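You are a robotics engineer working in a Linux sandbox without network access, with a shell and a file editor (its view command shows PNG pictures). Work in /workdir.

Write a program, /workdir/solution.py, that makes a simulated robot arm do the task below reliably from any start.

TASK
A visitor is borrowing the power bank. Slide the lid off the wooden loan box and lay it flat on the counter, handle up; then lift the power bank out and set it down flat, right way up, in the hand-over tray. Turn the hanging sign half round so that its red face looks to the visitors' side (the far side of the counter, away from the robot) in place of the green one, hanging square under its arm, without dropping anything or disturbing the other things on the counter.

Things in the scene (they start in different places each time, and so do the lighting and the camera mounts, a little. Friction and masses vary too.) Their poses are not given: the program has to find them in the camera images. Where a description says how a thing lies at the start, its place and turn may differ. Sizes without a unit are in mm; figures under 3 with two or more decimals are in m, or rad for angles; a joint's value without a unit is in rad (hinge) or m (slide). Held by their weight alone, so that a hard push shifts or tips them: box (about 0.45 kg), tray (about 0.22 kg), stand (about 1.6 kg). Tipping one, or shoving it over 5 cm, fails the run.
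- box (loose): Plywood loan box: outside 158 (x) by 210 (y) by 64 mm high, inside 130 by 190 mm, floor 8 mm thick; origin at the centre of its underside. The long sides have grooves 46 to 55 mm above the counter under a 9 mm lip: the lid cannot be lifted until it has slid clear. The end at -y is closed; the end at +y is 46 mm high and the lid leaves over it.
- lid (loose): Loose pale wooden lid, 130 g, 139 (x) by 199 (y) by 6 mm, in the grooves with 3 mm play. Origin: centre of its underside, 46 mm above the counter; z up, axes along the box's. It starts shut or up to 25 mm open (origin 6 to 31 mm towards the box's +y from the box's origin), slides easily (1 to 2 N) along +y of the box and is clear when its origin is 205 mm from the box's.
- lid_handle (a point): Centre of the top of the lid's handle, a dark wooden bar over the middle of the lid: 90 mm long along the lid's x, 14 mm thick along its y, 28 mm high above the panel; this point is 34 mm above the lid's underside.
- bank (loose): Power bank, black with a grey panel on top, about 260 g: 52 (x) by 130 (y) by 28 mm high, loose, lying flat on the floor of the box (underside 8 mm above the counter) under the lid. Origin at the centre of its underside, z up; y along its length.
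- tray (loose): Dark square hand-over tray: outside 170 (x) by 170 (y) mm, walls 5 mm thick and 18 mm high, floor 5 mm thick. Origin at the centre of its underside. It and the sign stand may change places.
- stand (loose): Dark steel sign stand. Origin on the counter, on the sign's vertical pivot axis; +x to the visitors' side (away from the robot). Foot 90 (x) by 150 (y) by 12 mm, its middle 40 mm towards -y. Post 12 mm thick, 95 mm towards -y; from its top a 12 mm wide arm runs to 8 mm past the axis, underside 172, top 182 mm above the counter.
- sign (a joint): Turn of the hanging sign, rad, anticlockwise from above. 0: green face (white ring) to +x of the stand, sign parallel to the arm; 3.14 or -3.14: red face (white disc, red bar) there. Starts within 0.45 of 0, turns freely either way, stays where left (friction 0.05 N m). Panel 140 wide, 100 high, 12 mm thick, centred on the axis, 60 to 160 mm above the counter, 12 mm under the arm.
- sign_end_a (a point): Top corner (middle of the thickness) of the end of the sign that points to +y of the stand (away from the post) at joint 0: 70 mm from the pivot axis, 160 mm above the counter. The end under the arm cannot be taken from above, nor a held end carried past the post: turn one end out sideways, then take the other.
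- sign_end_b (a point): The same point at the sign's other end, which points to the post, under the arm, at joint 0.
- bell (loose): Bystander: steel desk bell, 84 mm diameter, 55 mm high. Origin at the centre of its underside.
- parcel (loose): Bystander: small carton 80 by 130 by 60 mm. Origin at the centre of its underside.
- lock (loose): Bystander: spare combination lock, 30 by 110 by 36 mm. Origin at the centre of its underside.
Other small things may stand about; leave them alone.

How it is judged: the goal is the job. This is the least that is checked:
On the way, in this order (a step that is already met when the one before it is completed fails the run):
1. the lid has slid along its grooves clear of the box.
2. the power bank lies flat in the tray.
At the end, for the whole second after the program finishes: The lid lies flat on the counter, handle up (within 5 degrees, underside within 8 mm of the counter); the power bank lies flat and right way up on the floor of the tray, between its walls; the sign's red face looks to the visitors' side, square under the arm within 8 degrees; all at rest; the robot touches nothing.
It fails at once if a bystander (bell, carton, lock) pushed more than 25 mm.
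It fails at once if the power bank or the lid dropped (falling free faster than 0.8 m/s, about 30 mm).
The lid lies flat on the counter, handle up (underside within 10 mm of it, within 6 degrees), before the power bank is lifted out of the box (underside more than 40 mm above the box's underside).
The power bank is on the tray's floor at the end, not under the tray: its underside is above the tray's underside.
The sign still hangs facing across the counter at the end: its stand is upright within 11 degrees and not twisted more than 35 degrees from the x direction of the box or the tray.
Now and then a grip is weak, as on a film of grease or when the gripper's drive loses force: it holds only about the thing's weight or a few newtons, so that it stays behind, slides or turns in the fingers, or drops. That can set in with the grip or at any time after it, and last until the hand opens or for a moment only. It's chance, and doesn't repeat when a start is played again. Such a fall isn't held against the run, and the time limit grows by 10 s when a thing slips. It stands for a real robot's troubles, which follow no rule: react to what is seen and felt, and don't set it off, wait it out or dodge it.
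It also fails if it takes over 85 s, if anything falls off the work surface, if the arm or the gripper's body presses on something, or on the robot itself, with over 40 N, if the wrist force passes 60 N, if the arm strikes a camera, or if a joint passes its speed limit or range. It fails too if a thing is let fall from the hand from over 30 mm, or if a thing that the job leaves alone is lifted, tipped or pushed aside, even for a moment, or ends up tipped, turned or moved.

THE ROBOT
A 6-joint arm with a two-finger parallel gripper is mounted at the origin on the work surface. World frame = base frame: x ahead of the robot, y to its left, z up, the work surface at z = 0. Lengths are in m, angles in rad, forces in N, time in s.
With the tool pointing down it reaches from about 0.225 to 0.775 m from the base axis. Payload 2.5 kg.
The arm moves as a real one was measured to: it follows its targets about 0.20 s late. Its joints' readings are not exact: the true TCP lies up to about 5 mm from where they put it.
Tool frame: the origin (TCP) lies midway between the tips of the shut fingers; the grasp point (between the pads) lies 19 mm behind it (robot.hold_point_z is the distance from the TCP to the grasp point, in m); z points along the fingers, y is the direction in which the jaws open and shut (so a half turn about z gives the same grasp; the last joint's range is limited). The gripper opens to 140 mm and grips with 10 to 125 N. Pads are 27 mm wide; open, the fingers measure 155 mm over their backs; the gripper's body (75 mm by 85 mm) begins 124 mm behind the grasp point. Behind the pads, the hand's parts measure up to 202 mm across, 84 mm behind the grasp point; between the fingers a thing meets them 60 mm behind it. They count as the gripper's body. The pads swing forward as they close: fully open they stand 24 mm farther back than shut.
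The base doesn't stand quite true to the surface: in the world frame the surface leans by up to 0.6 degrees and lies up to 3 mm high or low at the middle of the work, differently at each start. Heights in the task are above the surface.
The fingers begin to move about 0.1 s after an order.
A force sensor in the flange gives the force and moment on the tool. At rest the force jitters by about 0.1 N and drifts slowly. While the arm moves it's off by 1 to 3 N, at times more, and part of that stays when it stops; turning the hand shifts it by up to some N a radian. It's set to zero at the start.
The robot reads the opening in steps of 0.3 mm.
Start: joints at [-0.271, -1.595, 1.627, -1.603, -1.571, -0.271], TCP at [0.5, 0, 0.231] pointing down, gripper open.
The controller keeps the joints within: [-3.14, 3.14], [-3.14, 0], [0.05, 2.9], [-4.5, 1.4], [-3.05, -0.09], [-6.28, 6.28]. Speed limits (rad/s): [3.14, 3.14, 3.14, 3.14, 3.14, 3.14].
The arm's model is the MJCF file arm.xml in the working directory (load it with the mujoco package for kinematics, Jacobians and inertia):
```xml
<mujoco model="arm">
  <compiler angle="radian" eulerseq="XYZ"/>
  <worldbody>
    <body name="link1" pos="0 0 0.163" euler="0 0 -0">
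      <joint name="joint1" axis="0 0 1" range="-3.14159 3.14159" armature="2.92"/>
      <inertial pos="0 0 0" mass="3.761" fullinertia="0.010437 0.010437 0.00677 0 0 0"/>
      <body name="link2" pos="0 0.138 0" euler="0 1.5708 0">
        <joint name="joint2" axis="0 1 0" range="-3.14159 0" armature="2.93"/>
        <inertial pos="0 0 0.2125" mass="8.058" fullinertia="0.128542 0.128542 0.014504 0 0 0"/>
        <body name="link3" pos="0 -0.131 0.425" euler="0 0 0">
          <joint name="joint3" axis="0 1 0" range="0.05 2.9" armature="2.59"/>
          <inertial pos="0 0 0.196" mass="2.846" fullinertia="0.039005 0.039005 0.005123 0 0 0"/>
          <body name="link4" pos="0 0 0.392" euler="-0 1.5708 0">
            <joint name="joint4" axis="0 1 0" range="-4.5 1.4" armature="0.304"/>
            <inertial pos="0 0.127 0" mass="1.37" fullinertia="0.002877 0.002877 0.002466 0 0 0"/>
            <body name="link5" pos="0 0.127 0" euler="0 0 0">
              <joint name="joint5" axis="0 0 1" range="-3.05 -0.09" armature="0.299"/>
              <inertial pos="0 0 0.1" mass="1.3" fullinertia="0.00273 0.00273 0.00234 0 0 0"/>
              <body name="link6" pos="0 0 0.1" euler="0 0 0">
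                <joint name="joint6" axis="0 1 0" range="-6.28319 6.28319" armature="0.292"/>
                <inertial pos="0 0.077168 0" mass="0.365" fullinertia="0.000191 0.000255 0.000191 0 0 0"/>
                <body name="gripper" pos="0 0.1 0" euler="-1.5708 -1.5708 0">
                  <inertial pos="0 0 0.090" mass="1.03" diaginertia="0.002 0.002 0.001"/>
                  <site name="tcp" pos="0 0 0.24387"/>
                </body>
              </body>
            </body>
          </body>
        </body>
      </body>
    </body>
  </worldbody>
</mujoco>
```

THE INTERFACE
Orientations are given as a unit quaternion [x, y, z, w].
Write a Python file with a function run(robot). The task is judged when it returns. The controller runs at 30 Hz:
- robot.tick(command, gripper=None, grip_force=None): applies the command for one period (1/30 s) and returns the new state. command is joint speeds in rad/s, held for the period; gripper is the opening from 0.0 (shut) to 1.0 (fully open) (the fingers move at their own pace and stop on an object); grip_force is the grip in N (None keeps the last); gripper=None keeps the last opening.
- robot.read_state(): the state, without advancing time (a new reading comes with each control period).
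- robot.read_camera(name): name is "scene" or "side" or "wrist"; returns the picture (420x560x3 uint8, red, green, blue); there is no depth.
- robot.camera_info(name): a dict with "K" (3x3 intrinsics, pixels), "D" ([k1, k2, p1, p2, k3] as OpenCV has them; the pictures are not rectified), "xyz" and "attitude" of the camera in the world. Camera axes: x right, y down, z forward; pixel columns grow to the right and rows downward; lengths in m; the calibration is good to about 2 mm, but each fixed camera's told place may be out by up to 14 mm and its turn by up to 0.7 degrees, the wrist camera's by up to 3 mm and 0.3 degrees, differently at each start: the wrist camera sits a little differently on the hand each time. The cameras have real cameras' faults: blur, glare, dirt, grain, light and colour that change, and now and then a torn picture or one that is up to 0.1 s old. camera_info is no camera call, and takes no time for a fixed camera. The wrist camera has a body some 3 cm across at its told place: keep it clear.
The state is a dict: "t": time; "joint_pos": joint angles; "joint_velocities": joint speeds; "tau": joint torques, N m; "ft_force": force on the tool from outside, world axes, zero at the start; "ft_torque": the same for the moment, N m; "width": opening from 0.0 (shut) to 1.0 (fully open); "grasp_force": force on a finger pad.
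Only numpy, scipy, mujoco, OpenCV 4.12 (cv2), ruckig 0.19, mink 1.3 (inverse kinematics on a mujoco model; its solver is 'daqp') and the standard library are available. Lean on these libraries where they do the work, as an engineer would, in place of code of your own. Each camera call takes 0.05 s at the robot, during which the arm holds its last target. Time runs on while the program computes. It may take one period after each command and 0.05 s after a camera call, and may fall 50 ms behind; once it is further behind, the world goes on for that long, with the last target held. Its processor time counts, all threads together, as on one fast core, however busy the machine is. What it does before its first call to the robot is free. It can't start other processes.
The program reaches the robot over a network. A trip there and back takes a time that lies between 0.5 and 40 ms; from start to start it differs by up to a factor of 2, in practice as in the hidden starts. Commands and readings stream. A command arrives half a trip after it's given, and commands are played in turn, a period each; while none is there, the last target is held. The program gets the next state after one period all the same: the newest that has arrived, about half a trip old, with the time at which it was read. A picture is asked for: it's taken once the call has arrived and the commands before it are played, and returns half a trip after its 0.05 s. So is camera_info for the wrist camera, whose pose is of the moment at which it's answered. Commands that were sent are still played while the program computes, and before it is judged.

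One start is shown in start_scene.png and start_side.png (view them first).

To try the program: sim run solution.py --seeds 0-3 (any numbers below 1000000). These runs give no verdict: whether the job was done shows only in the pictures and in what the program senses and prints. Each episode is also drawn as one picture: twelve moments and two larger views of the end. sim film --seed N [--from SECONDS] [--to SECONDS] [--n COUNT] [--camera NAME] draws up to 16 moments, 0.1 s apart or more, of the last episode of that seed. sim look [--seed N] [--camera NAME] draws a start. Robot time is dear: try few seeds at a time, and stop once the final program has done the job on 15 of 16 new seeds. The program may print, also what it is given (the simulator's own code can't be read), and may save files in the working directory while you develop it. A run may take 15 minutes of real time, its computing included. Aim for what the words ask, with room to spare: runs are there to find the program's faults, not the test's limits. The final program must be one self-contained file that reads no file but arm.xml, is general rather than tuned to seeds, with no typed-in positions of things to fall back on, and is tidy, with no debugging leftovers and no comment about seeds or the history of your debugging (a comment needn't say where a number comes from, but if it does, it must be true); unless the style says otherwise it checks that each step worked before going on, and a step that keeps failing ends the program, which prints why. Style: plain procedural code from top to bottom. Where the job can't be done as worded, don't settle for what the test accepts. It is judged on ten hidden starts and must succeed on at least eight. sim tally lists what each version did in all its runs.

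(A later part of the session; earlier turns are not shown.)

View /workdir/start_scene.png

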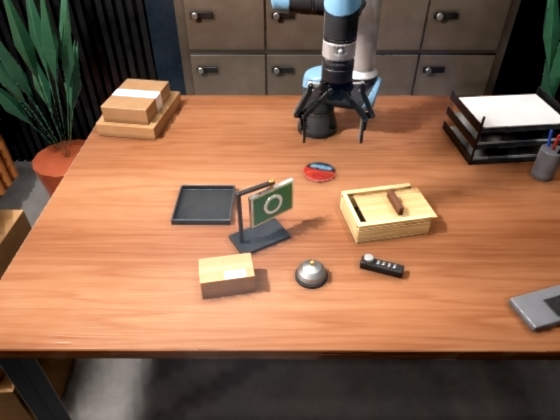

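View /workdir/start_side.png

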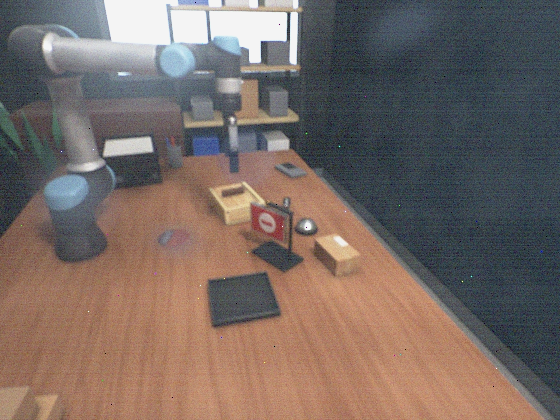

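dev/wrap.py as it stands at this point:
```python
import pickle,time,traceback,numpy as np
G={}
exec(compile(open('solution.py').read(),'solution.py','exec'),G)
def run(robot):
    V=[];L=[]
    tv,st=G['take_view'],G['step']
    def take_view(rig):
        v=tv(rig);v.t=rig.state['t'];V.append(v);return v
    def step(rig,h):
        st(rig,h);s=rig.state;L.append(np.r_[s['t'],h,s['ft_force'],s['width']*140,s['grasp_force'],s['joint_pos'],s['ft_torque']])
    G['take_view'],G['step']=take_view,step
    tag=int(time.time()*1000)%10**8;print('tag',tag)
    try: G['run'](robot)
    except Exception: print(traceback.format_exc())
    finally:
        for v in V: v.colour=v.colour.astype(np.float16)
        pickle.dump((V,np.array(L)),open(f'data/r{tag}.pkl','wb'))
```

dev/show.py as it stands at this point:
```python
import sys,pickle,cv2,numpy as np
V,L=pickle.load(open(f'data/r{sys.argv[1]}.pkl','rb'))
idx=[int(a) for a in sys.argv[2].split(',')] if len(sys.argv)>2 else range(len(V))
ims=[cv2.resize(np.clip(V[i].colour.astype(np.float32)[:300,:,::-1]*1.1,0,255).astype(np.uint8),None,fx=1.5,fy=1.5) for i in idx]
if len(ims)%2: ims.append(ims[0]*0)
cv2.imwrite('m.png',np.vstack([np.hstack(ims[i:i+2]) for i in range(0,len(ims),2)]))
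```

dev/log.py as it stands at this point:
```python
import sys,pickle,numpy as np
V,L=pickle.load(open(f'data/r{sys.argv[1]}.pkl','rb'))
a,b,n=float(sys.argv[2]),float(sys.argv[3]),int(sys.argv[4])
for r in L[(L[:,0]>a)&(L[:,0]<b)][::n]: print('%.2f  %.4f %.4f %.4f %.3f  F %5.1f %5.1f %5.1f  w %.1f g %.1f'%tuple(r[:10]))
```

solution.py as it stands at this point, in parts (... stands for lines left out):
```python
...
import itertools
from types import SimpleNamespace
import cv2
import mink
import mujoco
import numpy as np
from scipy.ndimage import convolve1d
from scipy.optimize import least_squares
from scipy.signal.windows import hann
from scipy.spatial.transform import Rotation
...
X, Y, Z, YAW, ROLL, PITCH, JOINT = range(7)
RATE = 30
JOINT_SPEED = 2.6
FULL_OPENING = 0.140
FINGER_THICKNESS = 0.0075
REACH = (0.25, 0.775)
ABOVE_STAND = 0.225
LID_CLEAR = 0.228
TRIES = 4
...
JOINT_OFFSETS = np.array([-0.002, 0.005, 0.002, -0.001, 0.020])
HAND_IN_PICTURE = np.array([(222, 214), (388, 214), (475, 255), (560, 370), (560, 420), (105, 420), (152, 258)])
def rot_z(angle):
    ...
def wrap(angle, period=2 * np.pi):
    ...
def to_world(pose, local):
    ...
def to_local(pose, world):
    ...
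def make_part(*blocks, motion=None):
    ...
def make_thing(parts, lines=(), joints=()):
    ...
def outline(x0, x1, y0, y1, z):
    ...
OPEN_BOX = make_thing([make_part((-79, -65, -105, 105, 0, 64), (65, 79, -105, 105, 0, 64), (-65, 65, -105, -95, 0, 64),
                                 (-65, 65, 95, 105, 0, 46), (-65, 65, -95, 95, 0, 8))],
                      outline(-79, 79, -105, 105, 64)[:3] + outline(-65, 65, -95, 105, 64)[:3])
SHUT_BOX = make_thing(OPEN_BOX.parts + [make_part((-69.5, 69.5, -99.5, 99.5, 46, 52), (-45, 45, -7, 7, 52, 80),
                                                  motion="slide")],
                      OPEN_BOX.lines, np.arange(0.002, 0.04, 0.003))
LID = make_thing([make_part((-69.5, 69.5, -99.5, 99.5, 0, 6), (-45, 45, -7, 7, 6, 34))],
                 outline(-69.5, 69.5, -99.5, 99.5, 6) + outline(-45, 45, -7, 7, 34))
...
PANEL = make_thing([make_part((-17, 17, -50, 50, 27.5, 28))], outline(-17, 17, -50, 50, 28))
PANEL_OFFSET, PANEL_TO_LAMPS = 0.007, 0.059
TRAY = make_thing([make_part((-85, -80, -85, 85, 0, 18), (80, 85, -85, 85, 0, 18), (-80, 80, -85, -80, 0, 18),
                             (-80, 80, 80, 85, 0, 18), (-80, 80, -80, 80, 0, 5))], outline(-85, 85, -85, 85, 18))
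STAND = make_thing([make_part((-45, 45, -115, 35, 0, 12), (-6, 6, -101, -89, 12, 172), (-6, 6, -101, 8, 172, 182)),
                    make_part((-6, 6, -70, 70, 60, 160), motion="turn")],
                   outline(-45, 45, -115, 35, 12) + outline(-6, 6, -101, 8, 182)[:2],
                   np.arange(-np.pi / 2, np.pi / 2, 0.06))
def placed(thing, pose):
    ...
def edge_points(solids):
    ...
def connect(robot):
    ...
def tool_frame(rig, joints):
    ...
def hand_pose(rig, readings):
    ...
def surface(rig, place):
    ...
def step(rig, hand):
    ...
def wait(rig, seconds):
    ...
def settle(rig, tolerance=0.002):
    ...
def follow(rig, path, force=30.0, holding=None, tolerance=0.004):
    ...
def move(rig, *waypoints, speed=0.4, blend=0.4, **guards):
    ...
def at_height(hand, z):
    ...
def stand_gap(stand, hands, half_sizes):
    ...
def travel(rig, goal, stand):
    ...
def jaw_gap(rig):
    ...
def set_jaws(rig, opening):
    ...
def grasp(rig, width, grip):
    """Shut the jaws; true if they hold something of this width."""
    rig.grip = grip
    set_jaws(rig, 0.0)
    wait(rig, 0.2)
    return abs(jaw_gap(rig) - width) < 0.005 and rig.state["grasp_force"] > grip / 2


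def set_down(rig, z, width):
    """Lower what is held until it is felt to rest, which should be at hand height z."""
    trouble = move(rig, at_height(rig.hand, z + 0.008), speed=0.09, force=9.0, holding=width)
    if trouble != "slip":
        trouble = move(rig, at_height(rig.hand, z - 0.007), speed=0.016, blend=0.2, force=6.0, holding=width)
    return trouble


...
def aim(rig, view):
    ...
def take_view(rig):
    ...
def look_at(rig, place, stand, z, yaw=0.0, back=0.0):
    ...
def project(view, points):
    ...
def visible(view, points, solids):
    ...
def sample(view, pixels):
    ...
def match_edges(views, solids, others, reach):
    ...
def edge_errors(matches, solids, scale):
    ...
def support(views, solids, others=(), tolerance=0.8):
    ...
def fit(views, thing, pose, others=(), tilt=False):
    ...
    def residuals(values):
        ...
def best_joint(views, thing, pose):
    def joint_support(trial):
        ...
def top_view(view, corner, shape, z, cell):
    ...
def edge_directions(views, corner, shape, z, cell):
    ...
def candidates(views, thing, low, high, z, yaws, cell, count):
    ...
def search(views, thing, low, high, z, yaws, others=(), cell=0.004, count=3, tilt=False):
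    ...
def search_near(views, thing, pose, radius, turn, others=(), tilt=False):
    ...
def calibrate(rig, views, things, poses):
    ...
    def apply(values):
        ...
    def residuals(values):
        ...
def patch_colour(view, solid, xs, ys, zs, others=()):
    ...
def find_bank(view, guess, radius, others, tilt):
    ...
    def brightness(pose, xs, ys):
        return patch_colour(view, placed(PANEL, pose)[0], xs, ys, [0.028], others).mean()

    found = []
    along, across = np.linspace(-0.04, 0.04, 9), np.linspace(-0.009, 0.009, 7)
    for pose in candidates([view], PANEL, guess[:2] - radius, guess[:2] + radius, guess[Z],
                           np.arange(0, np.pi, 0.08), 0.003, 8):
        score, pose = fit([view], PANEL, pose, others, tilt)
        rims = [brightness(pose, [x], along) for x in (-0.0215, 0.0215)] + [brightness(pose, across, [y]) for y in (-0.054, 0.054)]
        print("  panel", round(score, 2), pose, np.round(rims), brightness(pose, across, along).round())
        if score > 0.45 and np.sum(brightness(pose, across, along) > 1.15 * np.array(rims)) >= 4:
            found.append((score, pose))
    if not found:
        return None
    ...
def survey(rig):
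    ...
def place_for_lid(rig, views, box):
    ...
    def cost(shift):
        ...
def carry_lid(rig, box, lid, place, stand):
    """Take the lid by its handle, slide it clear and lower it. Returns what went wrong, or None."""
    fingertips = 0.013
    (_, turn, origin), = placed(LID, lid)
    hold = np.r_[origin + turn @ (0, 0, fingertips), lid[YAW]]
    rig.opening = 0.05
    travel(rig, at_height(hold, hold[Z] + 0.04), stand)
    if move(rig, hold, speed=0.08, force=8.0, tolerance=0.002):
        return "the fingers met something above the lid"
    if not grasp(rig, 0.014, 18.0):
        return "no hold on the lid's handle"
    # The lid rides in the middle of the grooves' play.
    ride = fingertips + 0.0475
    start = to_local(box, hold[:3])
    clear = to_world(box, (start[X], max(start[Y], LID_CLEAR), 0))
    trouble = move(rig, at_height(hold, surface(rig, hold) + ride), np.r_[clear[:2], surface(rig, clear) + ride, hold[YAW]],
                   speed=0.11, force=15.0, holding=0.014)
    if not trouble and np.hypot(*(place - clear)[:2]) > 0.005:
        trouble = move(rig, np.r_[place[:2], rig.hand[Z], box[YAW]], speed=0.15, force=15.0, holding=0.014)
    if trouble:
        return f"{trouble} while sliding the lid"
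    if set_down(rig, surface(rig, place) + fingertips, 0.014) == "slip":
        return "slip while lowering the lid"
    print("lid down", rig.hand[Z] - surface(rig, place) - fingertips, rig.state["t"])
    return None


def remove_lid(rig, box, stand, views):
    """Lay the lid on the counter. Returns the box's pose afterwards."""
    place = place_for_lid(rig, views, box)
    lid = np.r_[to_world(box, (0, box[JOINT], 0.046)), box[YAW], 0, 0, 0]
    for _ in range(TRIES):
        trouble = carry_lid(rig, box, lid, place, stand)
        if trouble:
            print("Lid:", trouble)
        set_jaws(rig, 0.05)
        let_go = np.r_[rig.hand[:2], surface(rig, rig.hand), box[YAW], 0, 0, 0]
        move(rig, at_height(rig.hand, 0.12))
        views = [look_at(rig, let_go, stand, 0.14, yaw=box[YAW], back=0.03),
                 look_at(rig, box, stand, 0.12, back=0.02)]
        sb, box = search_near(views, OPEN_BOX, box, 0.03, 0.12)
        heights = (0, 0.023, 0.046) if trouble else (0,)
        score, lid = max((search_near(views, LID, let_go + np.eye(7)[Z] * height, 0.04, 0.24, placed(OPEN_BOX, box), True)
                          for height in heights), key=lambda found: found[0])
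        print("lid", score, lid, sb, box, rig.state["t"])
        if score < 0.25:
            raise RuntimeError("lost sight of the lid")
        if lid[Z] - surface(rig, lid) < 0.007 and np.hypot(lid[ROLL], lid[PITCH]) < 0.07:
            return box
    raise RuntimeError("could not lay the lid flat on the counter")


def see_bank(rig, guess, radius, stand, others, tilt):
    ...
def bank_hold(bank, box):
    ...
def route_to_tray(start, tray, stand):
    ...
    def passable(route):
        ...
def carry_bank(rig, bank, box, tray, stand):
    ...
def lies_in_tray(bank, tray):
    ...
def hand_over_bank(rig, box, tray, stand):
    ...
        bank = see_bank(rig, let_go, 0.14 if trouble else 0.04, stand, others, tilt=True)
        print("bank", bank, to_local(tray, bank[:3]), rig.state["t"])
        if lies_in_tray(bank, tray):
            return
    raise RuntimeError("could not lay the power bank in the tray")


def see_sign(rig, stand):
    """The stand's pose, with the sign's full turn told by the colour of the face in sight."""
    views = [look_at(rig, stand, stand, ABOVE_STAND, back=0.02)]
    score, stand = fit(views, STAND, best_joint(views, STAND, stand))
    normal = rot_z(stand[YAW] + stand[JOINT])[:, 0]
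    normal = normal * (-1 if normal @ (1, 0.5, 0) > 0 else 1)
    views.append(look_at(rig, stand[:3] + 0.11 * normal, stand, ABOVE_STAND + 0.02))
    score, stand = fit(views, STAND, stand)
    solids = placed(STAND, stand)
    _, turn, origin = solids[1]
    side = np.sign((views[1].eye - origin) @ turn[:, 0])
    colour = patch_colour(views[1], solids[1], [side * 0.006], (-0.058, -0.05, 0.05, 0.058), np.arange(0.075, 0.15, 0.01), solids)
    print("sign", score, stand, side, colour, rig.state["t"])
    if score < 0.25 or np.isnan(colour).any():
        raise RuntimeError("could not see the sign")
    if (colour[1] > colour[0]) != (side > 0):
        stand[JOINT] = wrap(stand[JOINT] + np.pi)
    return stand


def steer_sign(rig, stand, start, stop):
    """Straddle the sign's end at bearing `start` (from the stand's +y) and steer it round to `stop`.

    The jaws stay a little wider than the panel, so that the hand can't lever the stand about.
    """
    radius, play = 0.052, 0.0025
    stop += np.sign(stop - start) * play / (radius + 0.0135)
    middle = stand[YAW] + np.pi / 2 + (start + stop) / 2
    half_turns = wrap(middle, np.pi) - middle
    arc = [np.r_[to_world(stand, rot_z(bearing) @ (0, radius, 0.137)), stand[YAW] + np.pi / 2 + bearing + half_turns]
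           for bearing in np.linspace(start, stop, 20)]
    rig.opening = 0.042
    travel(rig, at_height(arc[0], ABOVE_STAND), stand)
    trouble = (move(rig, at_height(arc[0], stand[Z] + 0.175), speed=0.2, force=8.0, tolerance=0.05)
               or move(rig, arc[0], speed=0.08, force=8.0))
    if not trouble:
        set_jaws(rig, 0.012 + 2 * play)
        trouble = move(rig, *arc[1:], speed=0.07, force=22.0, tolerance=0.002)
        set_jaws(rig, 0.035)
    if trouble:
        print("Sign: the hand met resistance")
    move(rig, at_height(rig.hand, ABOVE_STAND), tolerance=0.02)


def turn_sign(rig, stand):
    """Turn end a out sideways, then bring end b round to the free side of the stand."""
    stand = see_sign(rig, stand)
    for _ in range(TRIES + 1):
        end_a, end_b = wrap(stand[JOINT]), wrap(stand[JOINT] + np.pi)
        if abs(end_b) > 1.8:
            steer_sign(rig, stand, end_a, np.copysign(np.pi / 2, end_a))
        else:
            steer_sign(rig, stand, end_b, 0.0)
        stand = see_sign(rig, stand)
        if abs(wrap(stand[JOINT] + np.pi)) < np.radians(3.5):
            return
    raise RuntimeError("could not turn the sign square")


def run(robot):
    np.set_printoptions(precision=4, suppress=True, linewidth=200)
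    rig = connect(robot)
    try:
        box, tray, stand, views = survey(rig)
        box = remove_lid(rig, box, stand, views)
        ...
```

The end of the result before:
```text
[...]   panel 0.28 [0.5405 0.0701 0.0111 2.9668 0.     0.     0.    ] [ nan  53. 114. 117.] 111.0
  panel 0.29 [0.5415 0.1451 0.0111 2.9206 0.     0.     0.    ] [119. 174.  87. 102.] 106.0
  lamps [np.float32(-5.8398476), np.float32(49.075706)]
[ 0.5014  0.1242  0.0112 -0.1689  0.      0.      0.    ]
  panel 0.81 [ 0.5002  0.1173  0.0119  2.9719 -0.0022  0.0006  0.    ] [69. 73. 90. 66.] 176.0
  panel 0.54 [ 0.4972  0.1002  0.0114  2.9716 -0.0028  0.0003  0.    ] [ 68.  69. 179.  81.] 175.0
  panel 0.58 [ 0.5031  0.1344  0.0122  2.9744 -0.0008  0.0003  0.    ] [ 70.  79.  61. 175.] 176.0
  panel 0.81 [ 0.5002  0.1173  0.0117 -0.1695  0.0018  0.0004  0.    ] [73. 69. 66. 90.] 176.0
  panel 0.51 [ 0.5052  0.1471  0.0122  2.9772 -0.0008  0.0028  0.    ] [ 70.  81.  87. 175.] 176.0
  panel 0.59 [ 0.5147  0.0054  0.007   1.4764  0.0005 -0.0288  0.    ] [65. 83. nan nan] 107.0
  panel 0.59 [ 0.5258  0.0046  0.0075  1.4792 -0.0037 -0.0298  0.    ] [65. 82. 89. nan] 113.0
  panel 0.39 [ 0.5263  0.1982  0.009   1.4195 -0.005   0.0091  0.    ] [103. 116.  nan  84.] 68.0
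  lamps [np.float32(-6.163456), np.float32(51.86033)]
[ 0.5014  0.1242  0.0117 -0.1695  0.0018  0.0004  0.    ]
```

```bash
cd /workdir; sim run dev/wrap.py --seeds 0-1 | grep -v "panel 0.[0-5]"
```

```text
seed 0: ran (75.94 s, 1.27 s of it while the program computed)
  peaks (forces smoothed over 0.04 s; joint_speed as a share of its limit): {'wrist_N': 20.65, 'joint_speed': 0.59}
  printed:
    tag 18280862
    survey [np.float64(0.69), np.float64(0.51), np.float64(0.54)] [ 0.4999  0.1099  0.0032 -0.0925  0.      0.      0.0287] [ 0.5769 -0.203   0.0024 -0.0145  0.      0.     -0.    ] [ 0.4315 -0.3899  0.0016  0.1603  0.      0.     -0.348 ] [ 0.     -2.086   5.7904  0.6801 -3.5798 22.3398] [ 1.4631 -0.9621  0.916 ] [2.855  1.452  2.9665] 8.125
    lid place (np.float64(0.0), np.float64(0.02)) 0.02
    lid down 0.0021196220269589384 16.3
    lid 0.7326663483168319 [ 0.5236  0.3562  0.0041 -0.0921  0.0003 -0.0005  0.    ] 0.6690208606062514 [ 0.4999  0.1097  0.0029 -0.0932  0.      0.      0.    ] 20.425
      panel 0.8 [0.5009 0.1177 0.011  2.9715 0.     0.     0.    ] [69. 72. 88. 72.] 173.0
      panel 0.64 [0.503  0.1295 0.0109 2.9725 0.     0.     0.    ] [ 69.  77.  89. 174.] 173.0
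      lamps [np.float32(51.575172), np.float32(-11.123367)]
    bank [0.5021 0.1246 0.011  2.9715 0.     0.     0.    ] [0.0008 0.015  0.0081] 20.5917
    pads [-0.039, 0.039]
    route gap [0.383  0.0932] [array([ 0.5769, -0.203 ,  0.0949,  1.5563])]
    bank down -0.0008765640420166764 30.15
      panel 0.79 [ 0.576  -0.2095  0.0098 -0.0168 -0.0004 -0.0012  0.    ] [68. 66. 77. 83.] 173.0
      panel 0.79 [ 0.576  -0.2095  0.0098  3.1248  0.0004  0.0012  0.    ] [66. 68. 83. 77.] 173.0
      panel 0.63 [ 0.5762 -0.1975  0.0087 -0.018   0.0014 -0.0014  0.    ] [ 69.  67. 173.  84.] 172.0
      panel 0.63 [ 0.5762 -0.1975  0.0088  3.1232 -0.0013  0.0014  0.    ] [ 67.  69.  84. 173.] 172.0
      panel 0.6 [ 0.5757 -0.2284  0.0086 -0.0169  0.002  -0.0014  0.    ] [ 69.  66.  74. 172.] 172.0
      panel 0.6 [ 0.5757 -0.2284  0.0086  3.124  -0.002   0.0014  0.    ] [ 66.  69. 172.  74.] 172.0
      lamps [np.float32(52.012993), np.float32(-35.504597)]
    bank [ 0.5761 -0.2025  0.0098  3.1248  0.0004  0.0012  0.    ] [-0.0008  0.0005  0.0075] 33.35
    sign 0.47057052958906465 [ 0.431  -0.3903  0.0006  0.173   0.      0.     -0.3614] -1.0 [135.5438  66.3148  55.5417] 36.1833
    sign 0.44912028608639804 [ 0.4313 -0.3907  0.0004  0.1768  0.      0.     -1.5764] 1.0 [86.9622 78.4686 55.2453] 45.55
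    sign 0.4550648981794406 [ 0.4312 -0.3909  0.0001  0.1505  0.      0.      0.0286] -1.0 [109.501   57.9309  48.5832] 55.3167
    sign 0.4583718943316238 [ 0.4313 -0.3906  0.      0.1771  0.      0.     -1.5937] 1.0 [117.9878  65.4145  53.2744] 64.7833
    sign 0.42874893841988315 [ 0.4314 -0.3913 -0.0001  0.1483  0.      0.      0.0364] -1.0 [70.3643 73.7295 50.0073] 74.5917
    Done at 74.6 s.
seed 1: stopped at 85.00 s: out of time (85.0 s, 1.23 s of it while the program computed)
  peaks (forces smoothed over 0.04 s; joint_speed as a share of its limit): {'wrist_N': 19.96, 'joint_speed': 0.58}
  printed:
    tag 18280810
    survey [np.float64(0.75), np.float64(0.54), np.float64(0.46)] [0.4208 0.1729 0.0006 0.2365 0.     0.     0.0168] [ 0.4254 -0.5232  0.0008 -0.0398  0.      0.     -0.    ] [ 0.5534 -0.2083  0.0006  0.1846  0.      0.     -0.2012] [ 0.     -2.4895  4.9535  1.2721  0.3863 20.0812] [1.141  1.3076 0.1853] [ 0.5717 -0.8267 -0.3426] 8.025
    lid place (np.float64(0.0), np.float64(0.0)) 0.0
    lid down 0.0005127083583683165 15.6917
    lid 0.8236590115938709 [ 0.3676  0.3948  0.0008  0.2366 -0.      0.0092  0.    ] 0.6989110804020149 [0.4207 0.1728 0.0006 0.2371 0.     0.     0.    ] 19.7083
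      panel 0.82 [0.4265 0.1524 0.0086 0.2455 0.     0.     0.    ] [65. 54. 56. 86.] 165.0
      panel 0.62 [0.4215 0.1723 0.0086 0.2475 0.     0.     0.    ] [ 66.  64. 177. 119.] 158.0
      panel 0.65 [0.4299 0.139  0.0086 0.2446 0.     0.     0.    ] [ 64.  52.  66. 186.] 160.0
      lamps [np.float32(-20.092098), np.float32(79.67227)]
    bank [0.4248 0.1592 0.0086 0.2455 0.     0.     0.    ] [ 0.0008 -0.0143  0.008 ] 19.8917
    pads [-0.039, 0.039]
    route gap [0.2544 0.186 ] [array([ 0.4254, -0.5232,  0.0926, -1.6106])]
    bank down 0.0008395716332869462 30.65
      panel 0.81 [ 0.425  -0.5302  0.0054  3.1015  0.0012 -0.0045  0.    ] [68. 64. 73. 65.] 213.0
      panel 0.81 [ 0.425  -0.5302  0.0054 -0.0401 -0.0012  0.0043  0.    ] [64. 68. 65. 73.] 213.0
      panel 0.6 [ 0.4243 -0.5492  0.0045  3.0983  0.003  -0.0028  0.    ] [ 68.  65. 202.  67.] 214.0
      lamps [np.float32(46.953476), np.float32(-18.12753)]
    bank [ 0.4253 -0.5232  0.0054  3.1015  0.0012 -0.0045  0.    ] [-0.0001 -0.      0.0046] 33.5833
    sign 0.48886368422770643 [ 0.5538 -0.208   0.0004  0.1862  0.      0.     -0.2013] -1.0 [157.0822  70.7171  59.598 ] 36.6417
    sign 0.413848926734047 [ 0.5543 -0.2083  0.0002  0.1728  0.      0.     -1.5513] 1.0 [76.2012 71.5809 46.5469] 46.2417
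    sign 0.4477776908000701 [ 0.5542 -0.2079  0.      0.1838  0.      0.     -0.0104] -1.0 [149.8236  71.0594  60.8495] 56.0083
    sign 0.44695210948388536 [ 0.5536 -0.2083 -0.0002  0.1808  0.      0.     -1.562 ] 1.0 [77.1861 72.1513 46.283 ] 65.875
    sign 0.4379296988297297 [ 0.5542 -0.2084 -0.0003  0.1793  0.      0.      0.0101] -1.0 [149.3809  71.3308  60.7789] 75.6417
seed 0 drawn, picture: /workdir/pics/film_8_0.png
seed 1 drawn, picture: /workdir/pics/film_8_1.png
2 run
```

```bash
cd /workdir; python dev/show.py 18280862 9,10,11,12,16,18; python dev/log.py 18280862 36 46 6
```

View /workdir/m.png

View /workdir/pics/film_8_0.png

```text
36.02  0.2413 -0.3705 0.2450 0.000  F  -0.2   0.0   0.9  w 69.9 g 0.0
36.27  0.2413 -0.3705 0.2450 0.000  F   0.5   0.4   0.2  w 69.9 g 0.0
36.47  0.2474 -0.3695 0.2444 0.042  F  -0.1   0.8  -0.0  w 42.5 g 0.0
36.67  0.2829 -0.3639 0.2408 0.288  F  -2.0  -0.1  -0.4  w 41.9 g 0.0
36.87  0.3245 -0.3574 0.2367 0.577  F  -3.8   0.2  -0.2  w 41.9 g 0.0
37.07  0.3661 -0.3509 0.2325 0.865  F  -5.4  -0.8  -0.4  w 41.9 g 0.0
37.27  0.4077 -0.3444 0.2283 1.154  F  -7.1  -1.6   0.3  w 41.9 g 0.0
37.47  0.4380 -0.3396 0.2253 1.363  F  -8.9  -2.9  -1.5  w 41.9 g 0.0
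37.67  0.4407 -0.3392 0.2250 1.382  F  -9.5  -4.8   0.4  w 41.9 g 0.0
37.87  0.4407 -0.3392 0.2250 1.382  F  -9.9  -5.1  -0.2  w 41.9 g 0.0
38.07  0.4407 -0.3392 0.2246 1.382  F -10.3  -4.4  -0.6  w 41.9 g 0.0
38.27  0.4407 -0.3392 0.2046 1.382  F  -8.7  -4.6  -0.1  w 41.9 g 0.0
38.47  0.4407 -0.3392 0.1777 1.382  F  -9.7  -4.9   0.1  w 41.9 g 0.0
38.67  0.4407 -0.3392 0.1756 1.382  F  -9.8  -4.1  -1.1  w 41.9 g 0.0
38.87  0.4407 -0.3392 0.1744 1.382  F  -9.4  -5.1  -0.2  w 41.9 g 0.0
39.07  0.4407 -0.3392 0.1623 1.382  F -10.3  -4.1   0.3  w 41.9 g 0.0
39.27  0.4407 -0.3392 0.1464 1.382  F  -9.7  -5.0  -0.0  w 41.9 g 0.0
39.47  0.4407 -0.3392 0.1379 1.382  F -10.5  -4.6  -0.5  w 41.9 g 0.0
39.67  0.4407 -0.3392 0.1376 1.382  F -10.3  -5.0   0.5  w 41.9 g 0.0
39.87  0.4407 -0.3392 0.1376 1.382  F  -9.5  -4.4   0.4  w 28.0 g 0.0
40.07  0.4407 -0.3392 0.1376 1.382  F  -9.4  -4.5  -0.1  w 17.1 g 0.0
40.27  0.4446 -0.3402 0.1376 1.305  F  -9.9  -4.7   0.2  w 17.1 g 0.0
40.47  0.4544 -0.3441 0.1376 1.101  F  -9.7  -2.3  -0.1  w 17.1 g 0.5
40.67  0.4636 -0.3500 0.1376 0.890  F  -8.9  -1.6  -0.2  w 17.1 g 0.5
40.87  0.4713 -0.3578 0.1376 0.679  F  -8.7   0.4   0.0  w 17.1 g 0.5
41.07  0.4772 -0.3669 0.1376 0.468  F  -6.1   1.1  -0.3  w 17.1 g 0.5
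41.27  0.4811 -0.3771 0.1376 0.258  F  -4.3   1.8  -0.9  w 17.1 g 0.5
41.47  0.4825 -0.3831 0.1376 0.139  F  -2.5   1.5  -1.1  w 17.1 g 0.5
41.67  0.4825 -0.3833 0.1376 0.135  F  -2.9   1.6  -0.4  w 17.1 g 0.4
41.87  0.4825 -0.3833 0.1376 0.135  F  -2.5   1.3   0.0  w 17.1 g 0.4
42.07  0.4825 -0.3833 0.1376 0.135  F  -2.2   1.3  -0.6  w 17.1 g 0.4
42.27  0.4825 -0.3833 0.1376 0.135  F  -1.1   0.5  -0.5  w 35.1 g 0.0
42.47  0.4825 -0.3833 0.1493 0.135  F  -1.2   0.1  -1.0  w 35.1 g 0.0
42.67  0.4825 -0.3833 0.2090 0.135  F  -0.8   0.1  -2.1  w 35.1 g 0.0
42.87  0.4825 -0.3833 0.2250 0.135  F  -1.3   0.8   0.2  w 35.1 g 0.0
43.07  0.4825 -0.3833 0.2250 0.135  F  -1.9   0.0   0.3  w 35.1 g 0.0
43.27  0.4634 -0.3842 0.2250 0.118  F  -0.2   0.8  -0.4  w 35.1 g 0.0
43.47  0.3912 -0.3875 0.2250 0.055  F   1.5   0.2  -0.4  w 35.1 g 0.0
43.67  0.3343 -0.3901 0.2250 0.005  F  -0.4  -0.7  -0.4  w 35.1 g 0.0
43.87  0.3291 -0.3903 0.2250 0.000  F  -1.7  -0.3  -0.3  w 35.1 g 0.0
44.07  0.3291 -0.3903 0.2250 0.000  F  -0.4  -0.5  -0.8  w 35.1 g 0.0
44.27  0.3291 -0.3903 0.2250 0.000  F  -0.4   0.3  -0.6  w 35.1 g 0.0
44.52  0.3311 -0.3960 0.2260 0.000  F  -0.4   0.9  -0.8  w 35.1 g 0.0
44.72  0.3512 -0.4519 0.2363 0.000  F  -0.3   1.9  -1.3  w 35.1 g 0.0
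44.92  0.3673 -0.4970 0.2446 0.000  F  -0.9   1.1  -0.4  w 35.1 g 0.0
45.12  0.3681 -0.4991 0.2450 0.000  F   0.1  -1.1  -0.3  w 35.1 g 0.0
45.32  0.3681 -0.4991 0.2450 0.000  F  -0.7   1.4  -0.4  w 35.1 g 0.0
45.52  0.3681 -0.4991 0.2450 0.000  F  -0.9   0.4  -0.6  w 35.1 g 0.0
45.77  0.3699 -0.4973 0.2447 0.003  F  -1.2   0.5  -0.3  w 41.9 g 0.0
45.97  0.4041 -0.4622 0.2387 0.054  F  -2.4  -1.7  -0.0  w 41.9 g 0.0
```

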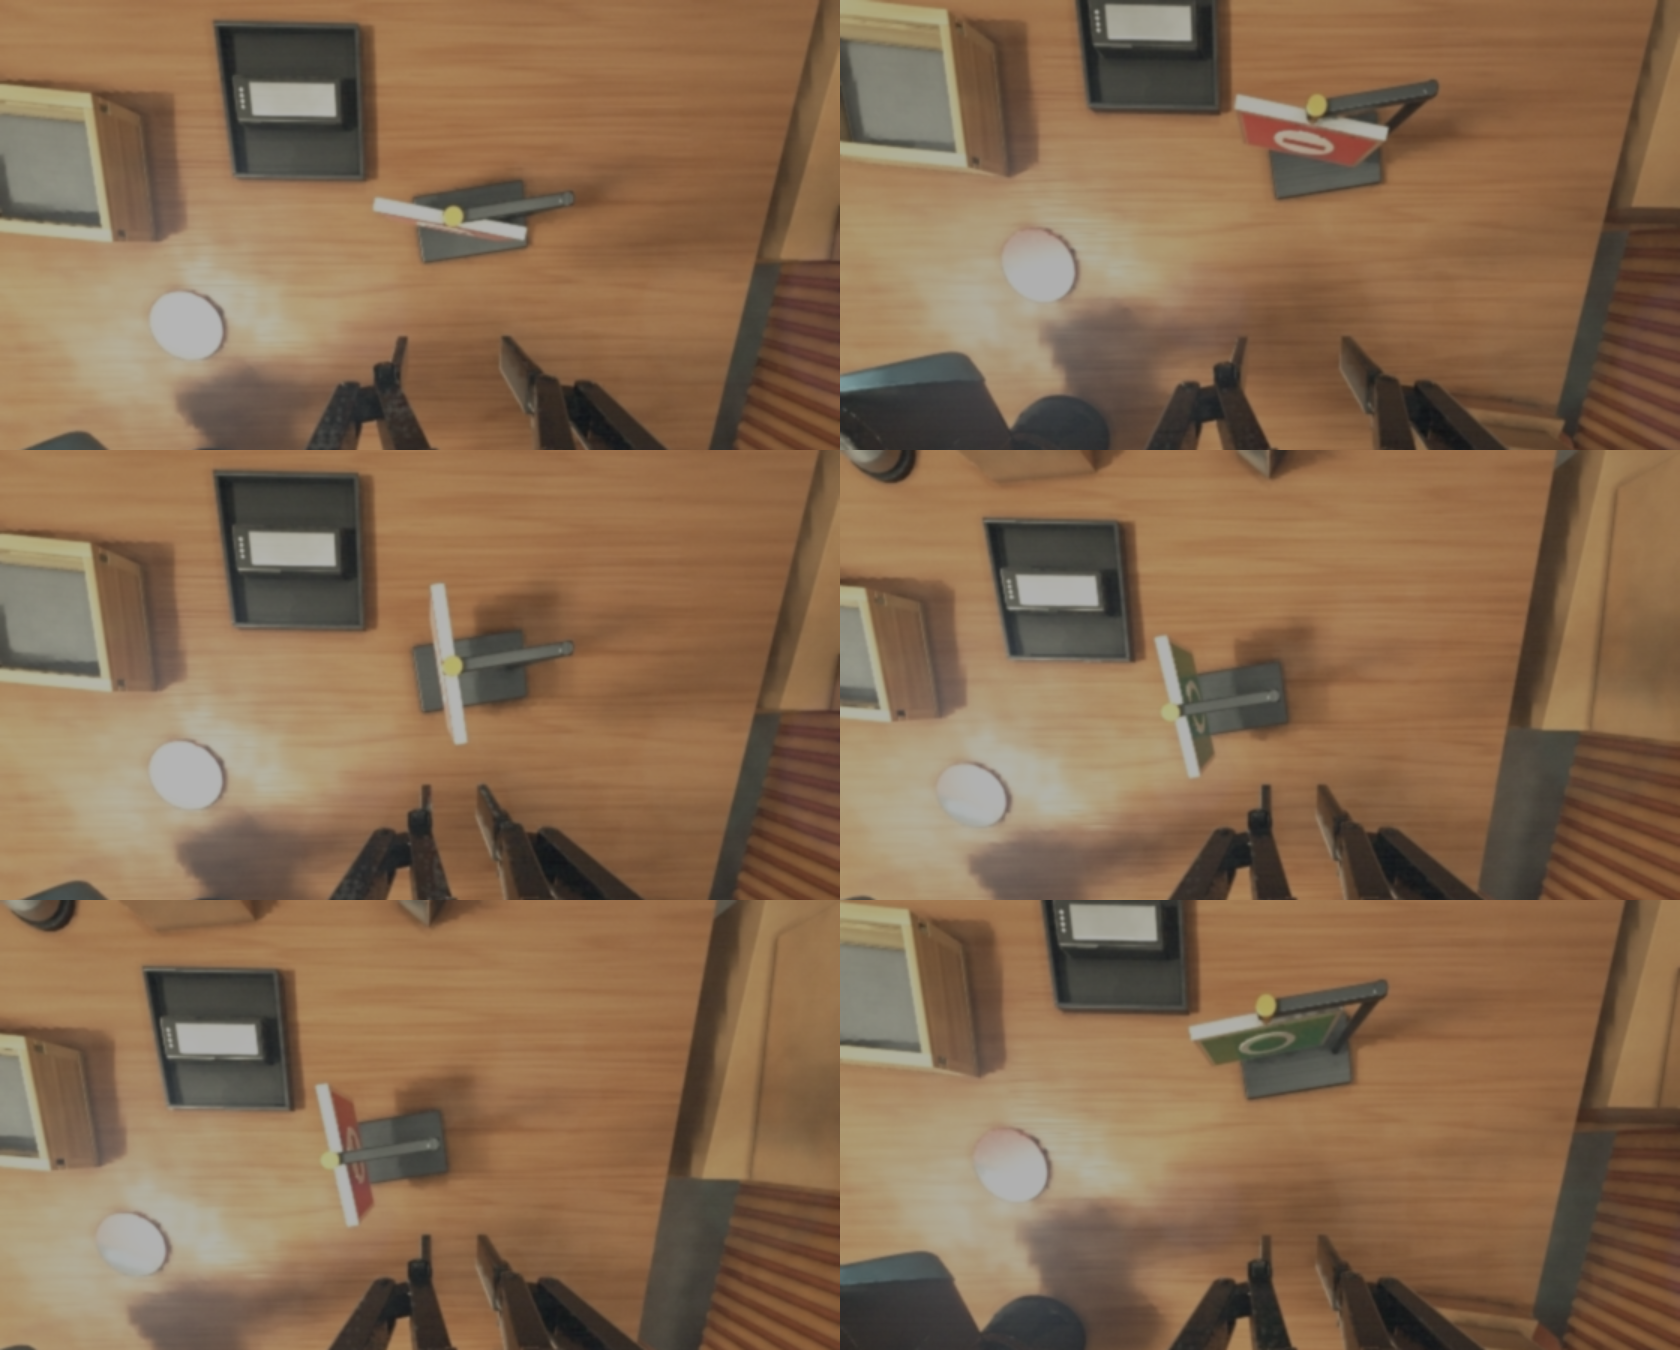

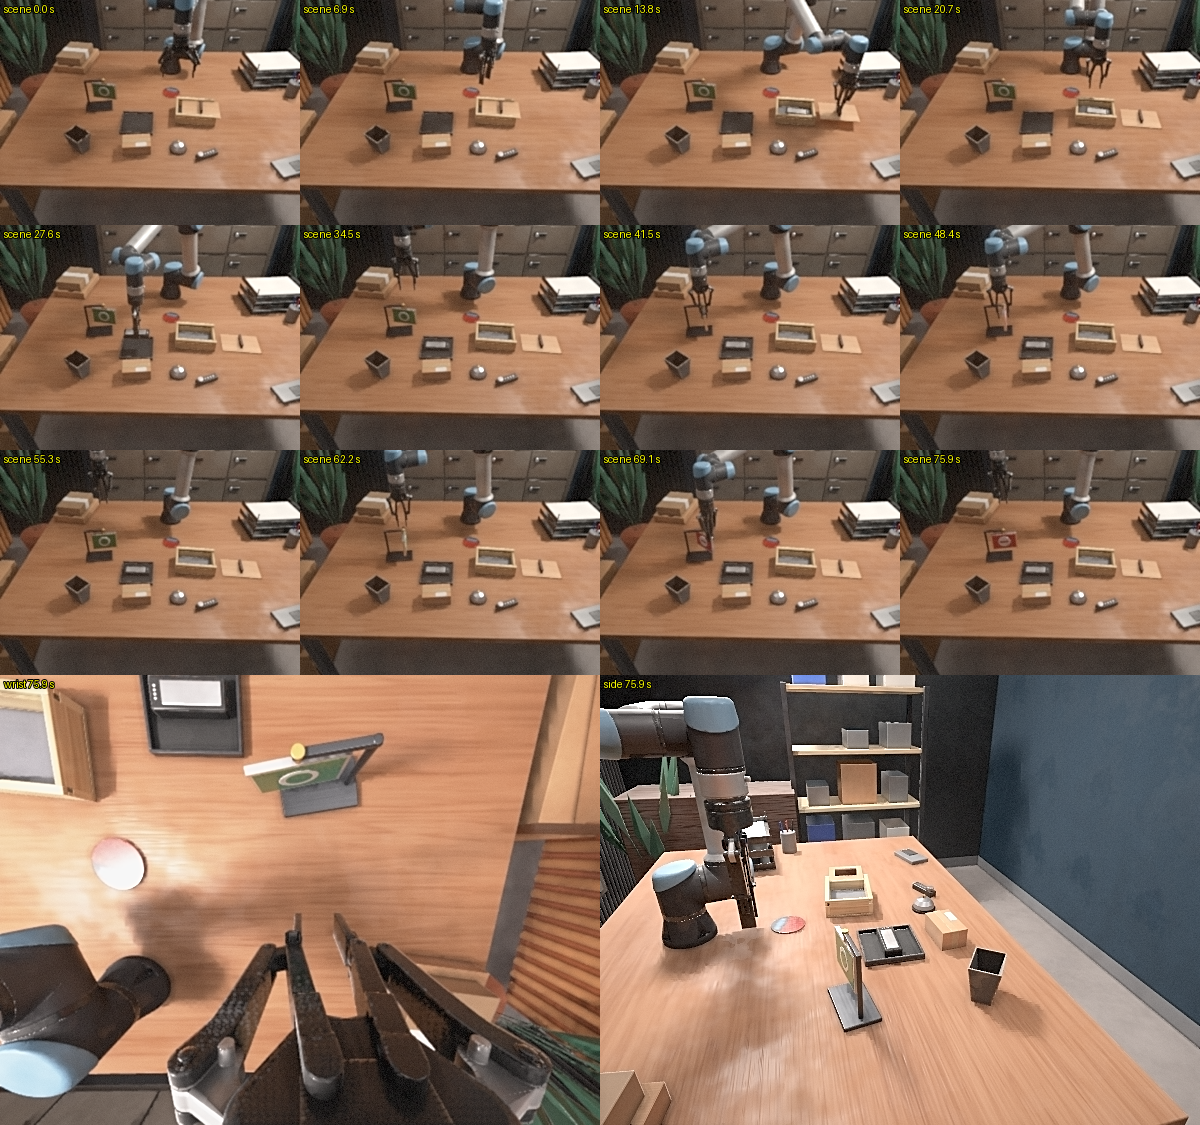

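```bash
cd /workdir; python - <<'E'
s=open('solution.py').read()
def rep(a,b):
    global s
    assert s.count(a)==1,a
    s=s.replace(a,b)
a=s.index('def see_sign');b=s.index('def steer_sign')
s=s[:a]+'''def see_sign(rig, stand, expected):
    """The stand's pose seen from above. Edges give the sign's turn but for a half turn: it is the one near `expected`."""
    for back in 0.02, 0.06, -0.02:
        view = look_at(rig, stand, stand, ABOVE_STAND, back=back)
        score, seen = fit([view], STAND, best_joint([view], STAND, stand))
        print("sign", score, seen, rig.state["t"])
        if score > 0.25:
            return np.r_[stand[:JOINT] if np.hypot(*(seen - stand)[:2]) < 0.004 else seen[:JOINT],
                         expected + wrap(seen[YAW] + seen[JOINT] - stand[YAW] - expected, np.pi)]
    raise RuntimeError("could not see the sign")


def green_faces_robot(rig, stand):
    """Whether the face on the robot's side is less red than the counter, which it mirrors in part."""
    view = look_at(rig, stand, stand, ABOVE_STAND + 0.02, back=0.12)
    solids = placed(STAND, stand)
    _, turn, origin = solids[1]
    side = np.sign((view.eye - origin) @ turn[:, 0])
    face = patch_colour(view, solids[1], [side * 0.006], (-0.058, -0.05, 0.05, 0.058), np.arange(0.075, 0.15, 0.01), solids)
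    counter = np.median(view.colour[:200:4, ::4], axis=(0, 1))
    print("face", face, counter, fit([view], STAND, stand))
    return face[0] * counter[1] < face[1] * counter[0]


'''+s[b:]
a=s.index('def turn_sign');b=s.index('def run(')
s=s[:a]+'''def turn_sign(rig, stand):
    """Turn end a out sideways, then bring end b round to the free side of the stand."""
    stand = see_sign(rig, stand, 0.0)
    for _ in range(TRIES + 1):
        end_a, end_b = wrap(stand[JOINT]), wrap(stand[JOINT] + np.pi)
        start, stop = (end_a, np.copysign(np.pi / 2, end_a)) if abs(end_b) > 1.8 else (end_b, 0.0)
        steer_sign(rig, stand, start, stop)
        stand = see_sign(rig, stand, stand[JOINT] + (stop - start) / 2)
        if abs(wrap(stand[JOINT] + np.pi)) < np.radians(3.5):
            if not green_faces_robot(rig, stand):
                raise RuntimeError("the sign is square, but its green face was not seen on the robot's side")
            return
    raise RuntimeError("could not turn the sign square")


'''+s[b:]
rep('''    """Shut the jaws; true if they hold something of this width."""
    rig.grip = grip
    set_jaws(rig, 0.0)
    wait(rig, 0.2)
    return abs(jaw_gap(rig) - width) < 0.005 and rig.state["grasp_force"] > grip / 2
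''','''    """Shut the jaws, anew if the grip feels weak. True if they hold something of this width firmly."""
    rig.grip = grip
    for _ in range(TRIES):
        set_jaws(rig, 0.0)
        wait(rig, 0.2)
        if abs(jaw_gap(rig) - width) > 0.005:
            return False
        if rig.state["grasp_force"] > grip / 2:
            return True
        print("The grip feels weak: gripping again.")
        set_jaws(rig, width + 0.012)
    return False
''')
rep('''        trouble = move(rig, at_height(rig.hand, z - 0.007), speed=0.016, blend=0.2, force=6.0, holding=width)
    return trouble
''','''        trouble = lower_to_rest(rig, z, width)
    return trouble


def lower_to_rest(rig, z, width):
    return move(rig, at_height(rig.hand, z - 0.006), speed=0.016, blend=0.2, force=6.0, holding=width)
''')
rep('''    if trouble:
        return f"{trouble} while sliding the lid"''','''    if trouble == "contact":
        lower_to_rest(rig, surface(rig, rig.hand) + fingertips, 0.014)
    if trouble:
        return f"{trouble} while sliding the lid"''')
rep('''    if trouble:
        return f"{trouble} while carrying the bank"''','''    if trouble == "contact":
        lower_to_rest(rig, surface(rig, rig.hand) + 0.009, 0.052)
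    if trouble:
        return f"{trouble} while carrying the bank"''')
rep('''        print("  panel", round(score, 2), pose, np.round(rims), brightness(pose, across, along).round())
''','')
rep('''            found.append((score, pose))
''','''            found.append((score, pose))
            print("  panel", round(score, 2), pose, np.round(rims), brightness(pose, across, along).round())
''')
open('solution.py','w').write(s)
E
cat > dev/t5.py <<'E'
import sys,pickle;sys.path.insert(0,'.')
from solution import *
np.set_printoptions(precision=4, suppress=True, linewidth=200)
V,L=pickle.load(open('data/r18280862.pkl','rb'))
st=np.array([ 0.4315, -0.3899,  0.0016,  0.1603,0,0,-.348]);o=[]
for i in (9,10,11,13,17,18):
    v=V[i];v.colour=v.colour.astype(np.float32)
    s,p=fit([v],STAND,best_joint([v],STAND,st));print(s,p)
    S=6;im=cv2.resize(np.clip(v.colour[:,:,::-1]*1.3,0,255).astype(np.uint8),None,fx=S,fy=S,interpolation=cv2.INTER_CUBIC)
    al=placed(STAND,p);pts=edge_points(al);px=(project(v,pts[visible(v,pts,al)])+.5)*S-.5
    for u,w in px: cv2.circle(im,(int(u),int(w)),1,(255,255,0),-1)
    c=px.mean(0).astype(int);o.append(cv2.getRectSubPix(im,(900,650),(float(c[0]),float(c[1]))))
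cv2.imwrite('m.png',np.vstack([np.hstack(o[i:i+2]) for i in (0,2,4)]))
E
python dev/t5.py
```

View /workdir/m.png

```text
0.44117179023410164 [ 0.4313 -0.391   0.0014  0.1795  0.      0.     -0.3674]
0.49289584998867264 [ 0.4304 -0.3896  0.0015  0.1441  0.      0.     -0.3336]
0.45574845688819615 [ 0.4312 -0.3907  0.0014  0.1821  0.      0.     -1.5814]
0.48835003255620274 [ 0.4313 -0.3917  0.0016  0.1521  0.      0.      0.0222]
0.47578464350082356 [ 0.4314 -0.392   0.0016  0.1519  0.      0.      0.0271]
0.39413292167311015 [ 0.4307 -0.3901  0.0013  0.1657  0.      0.      0.0172]
```

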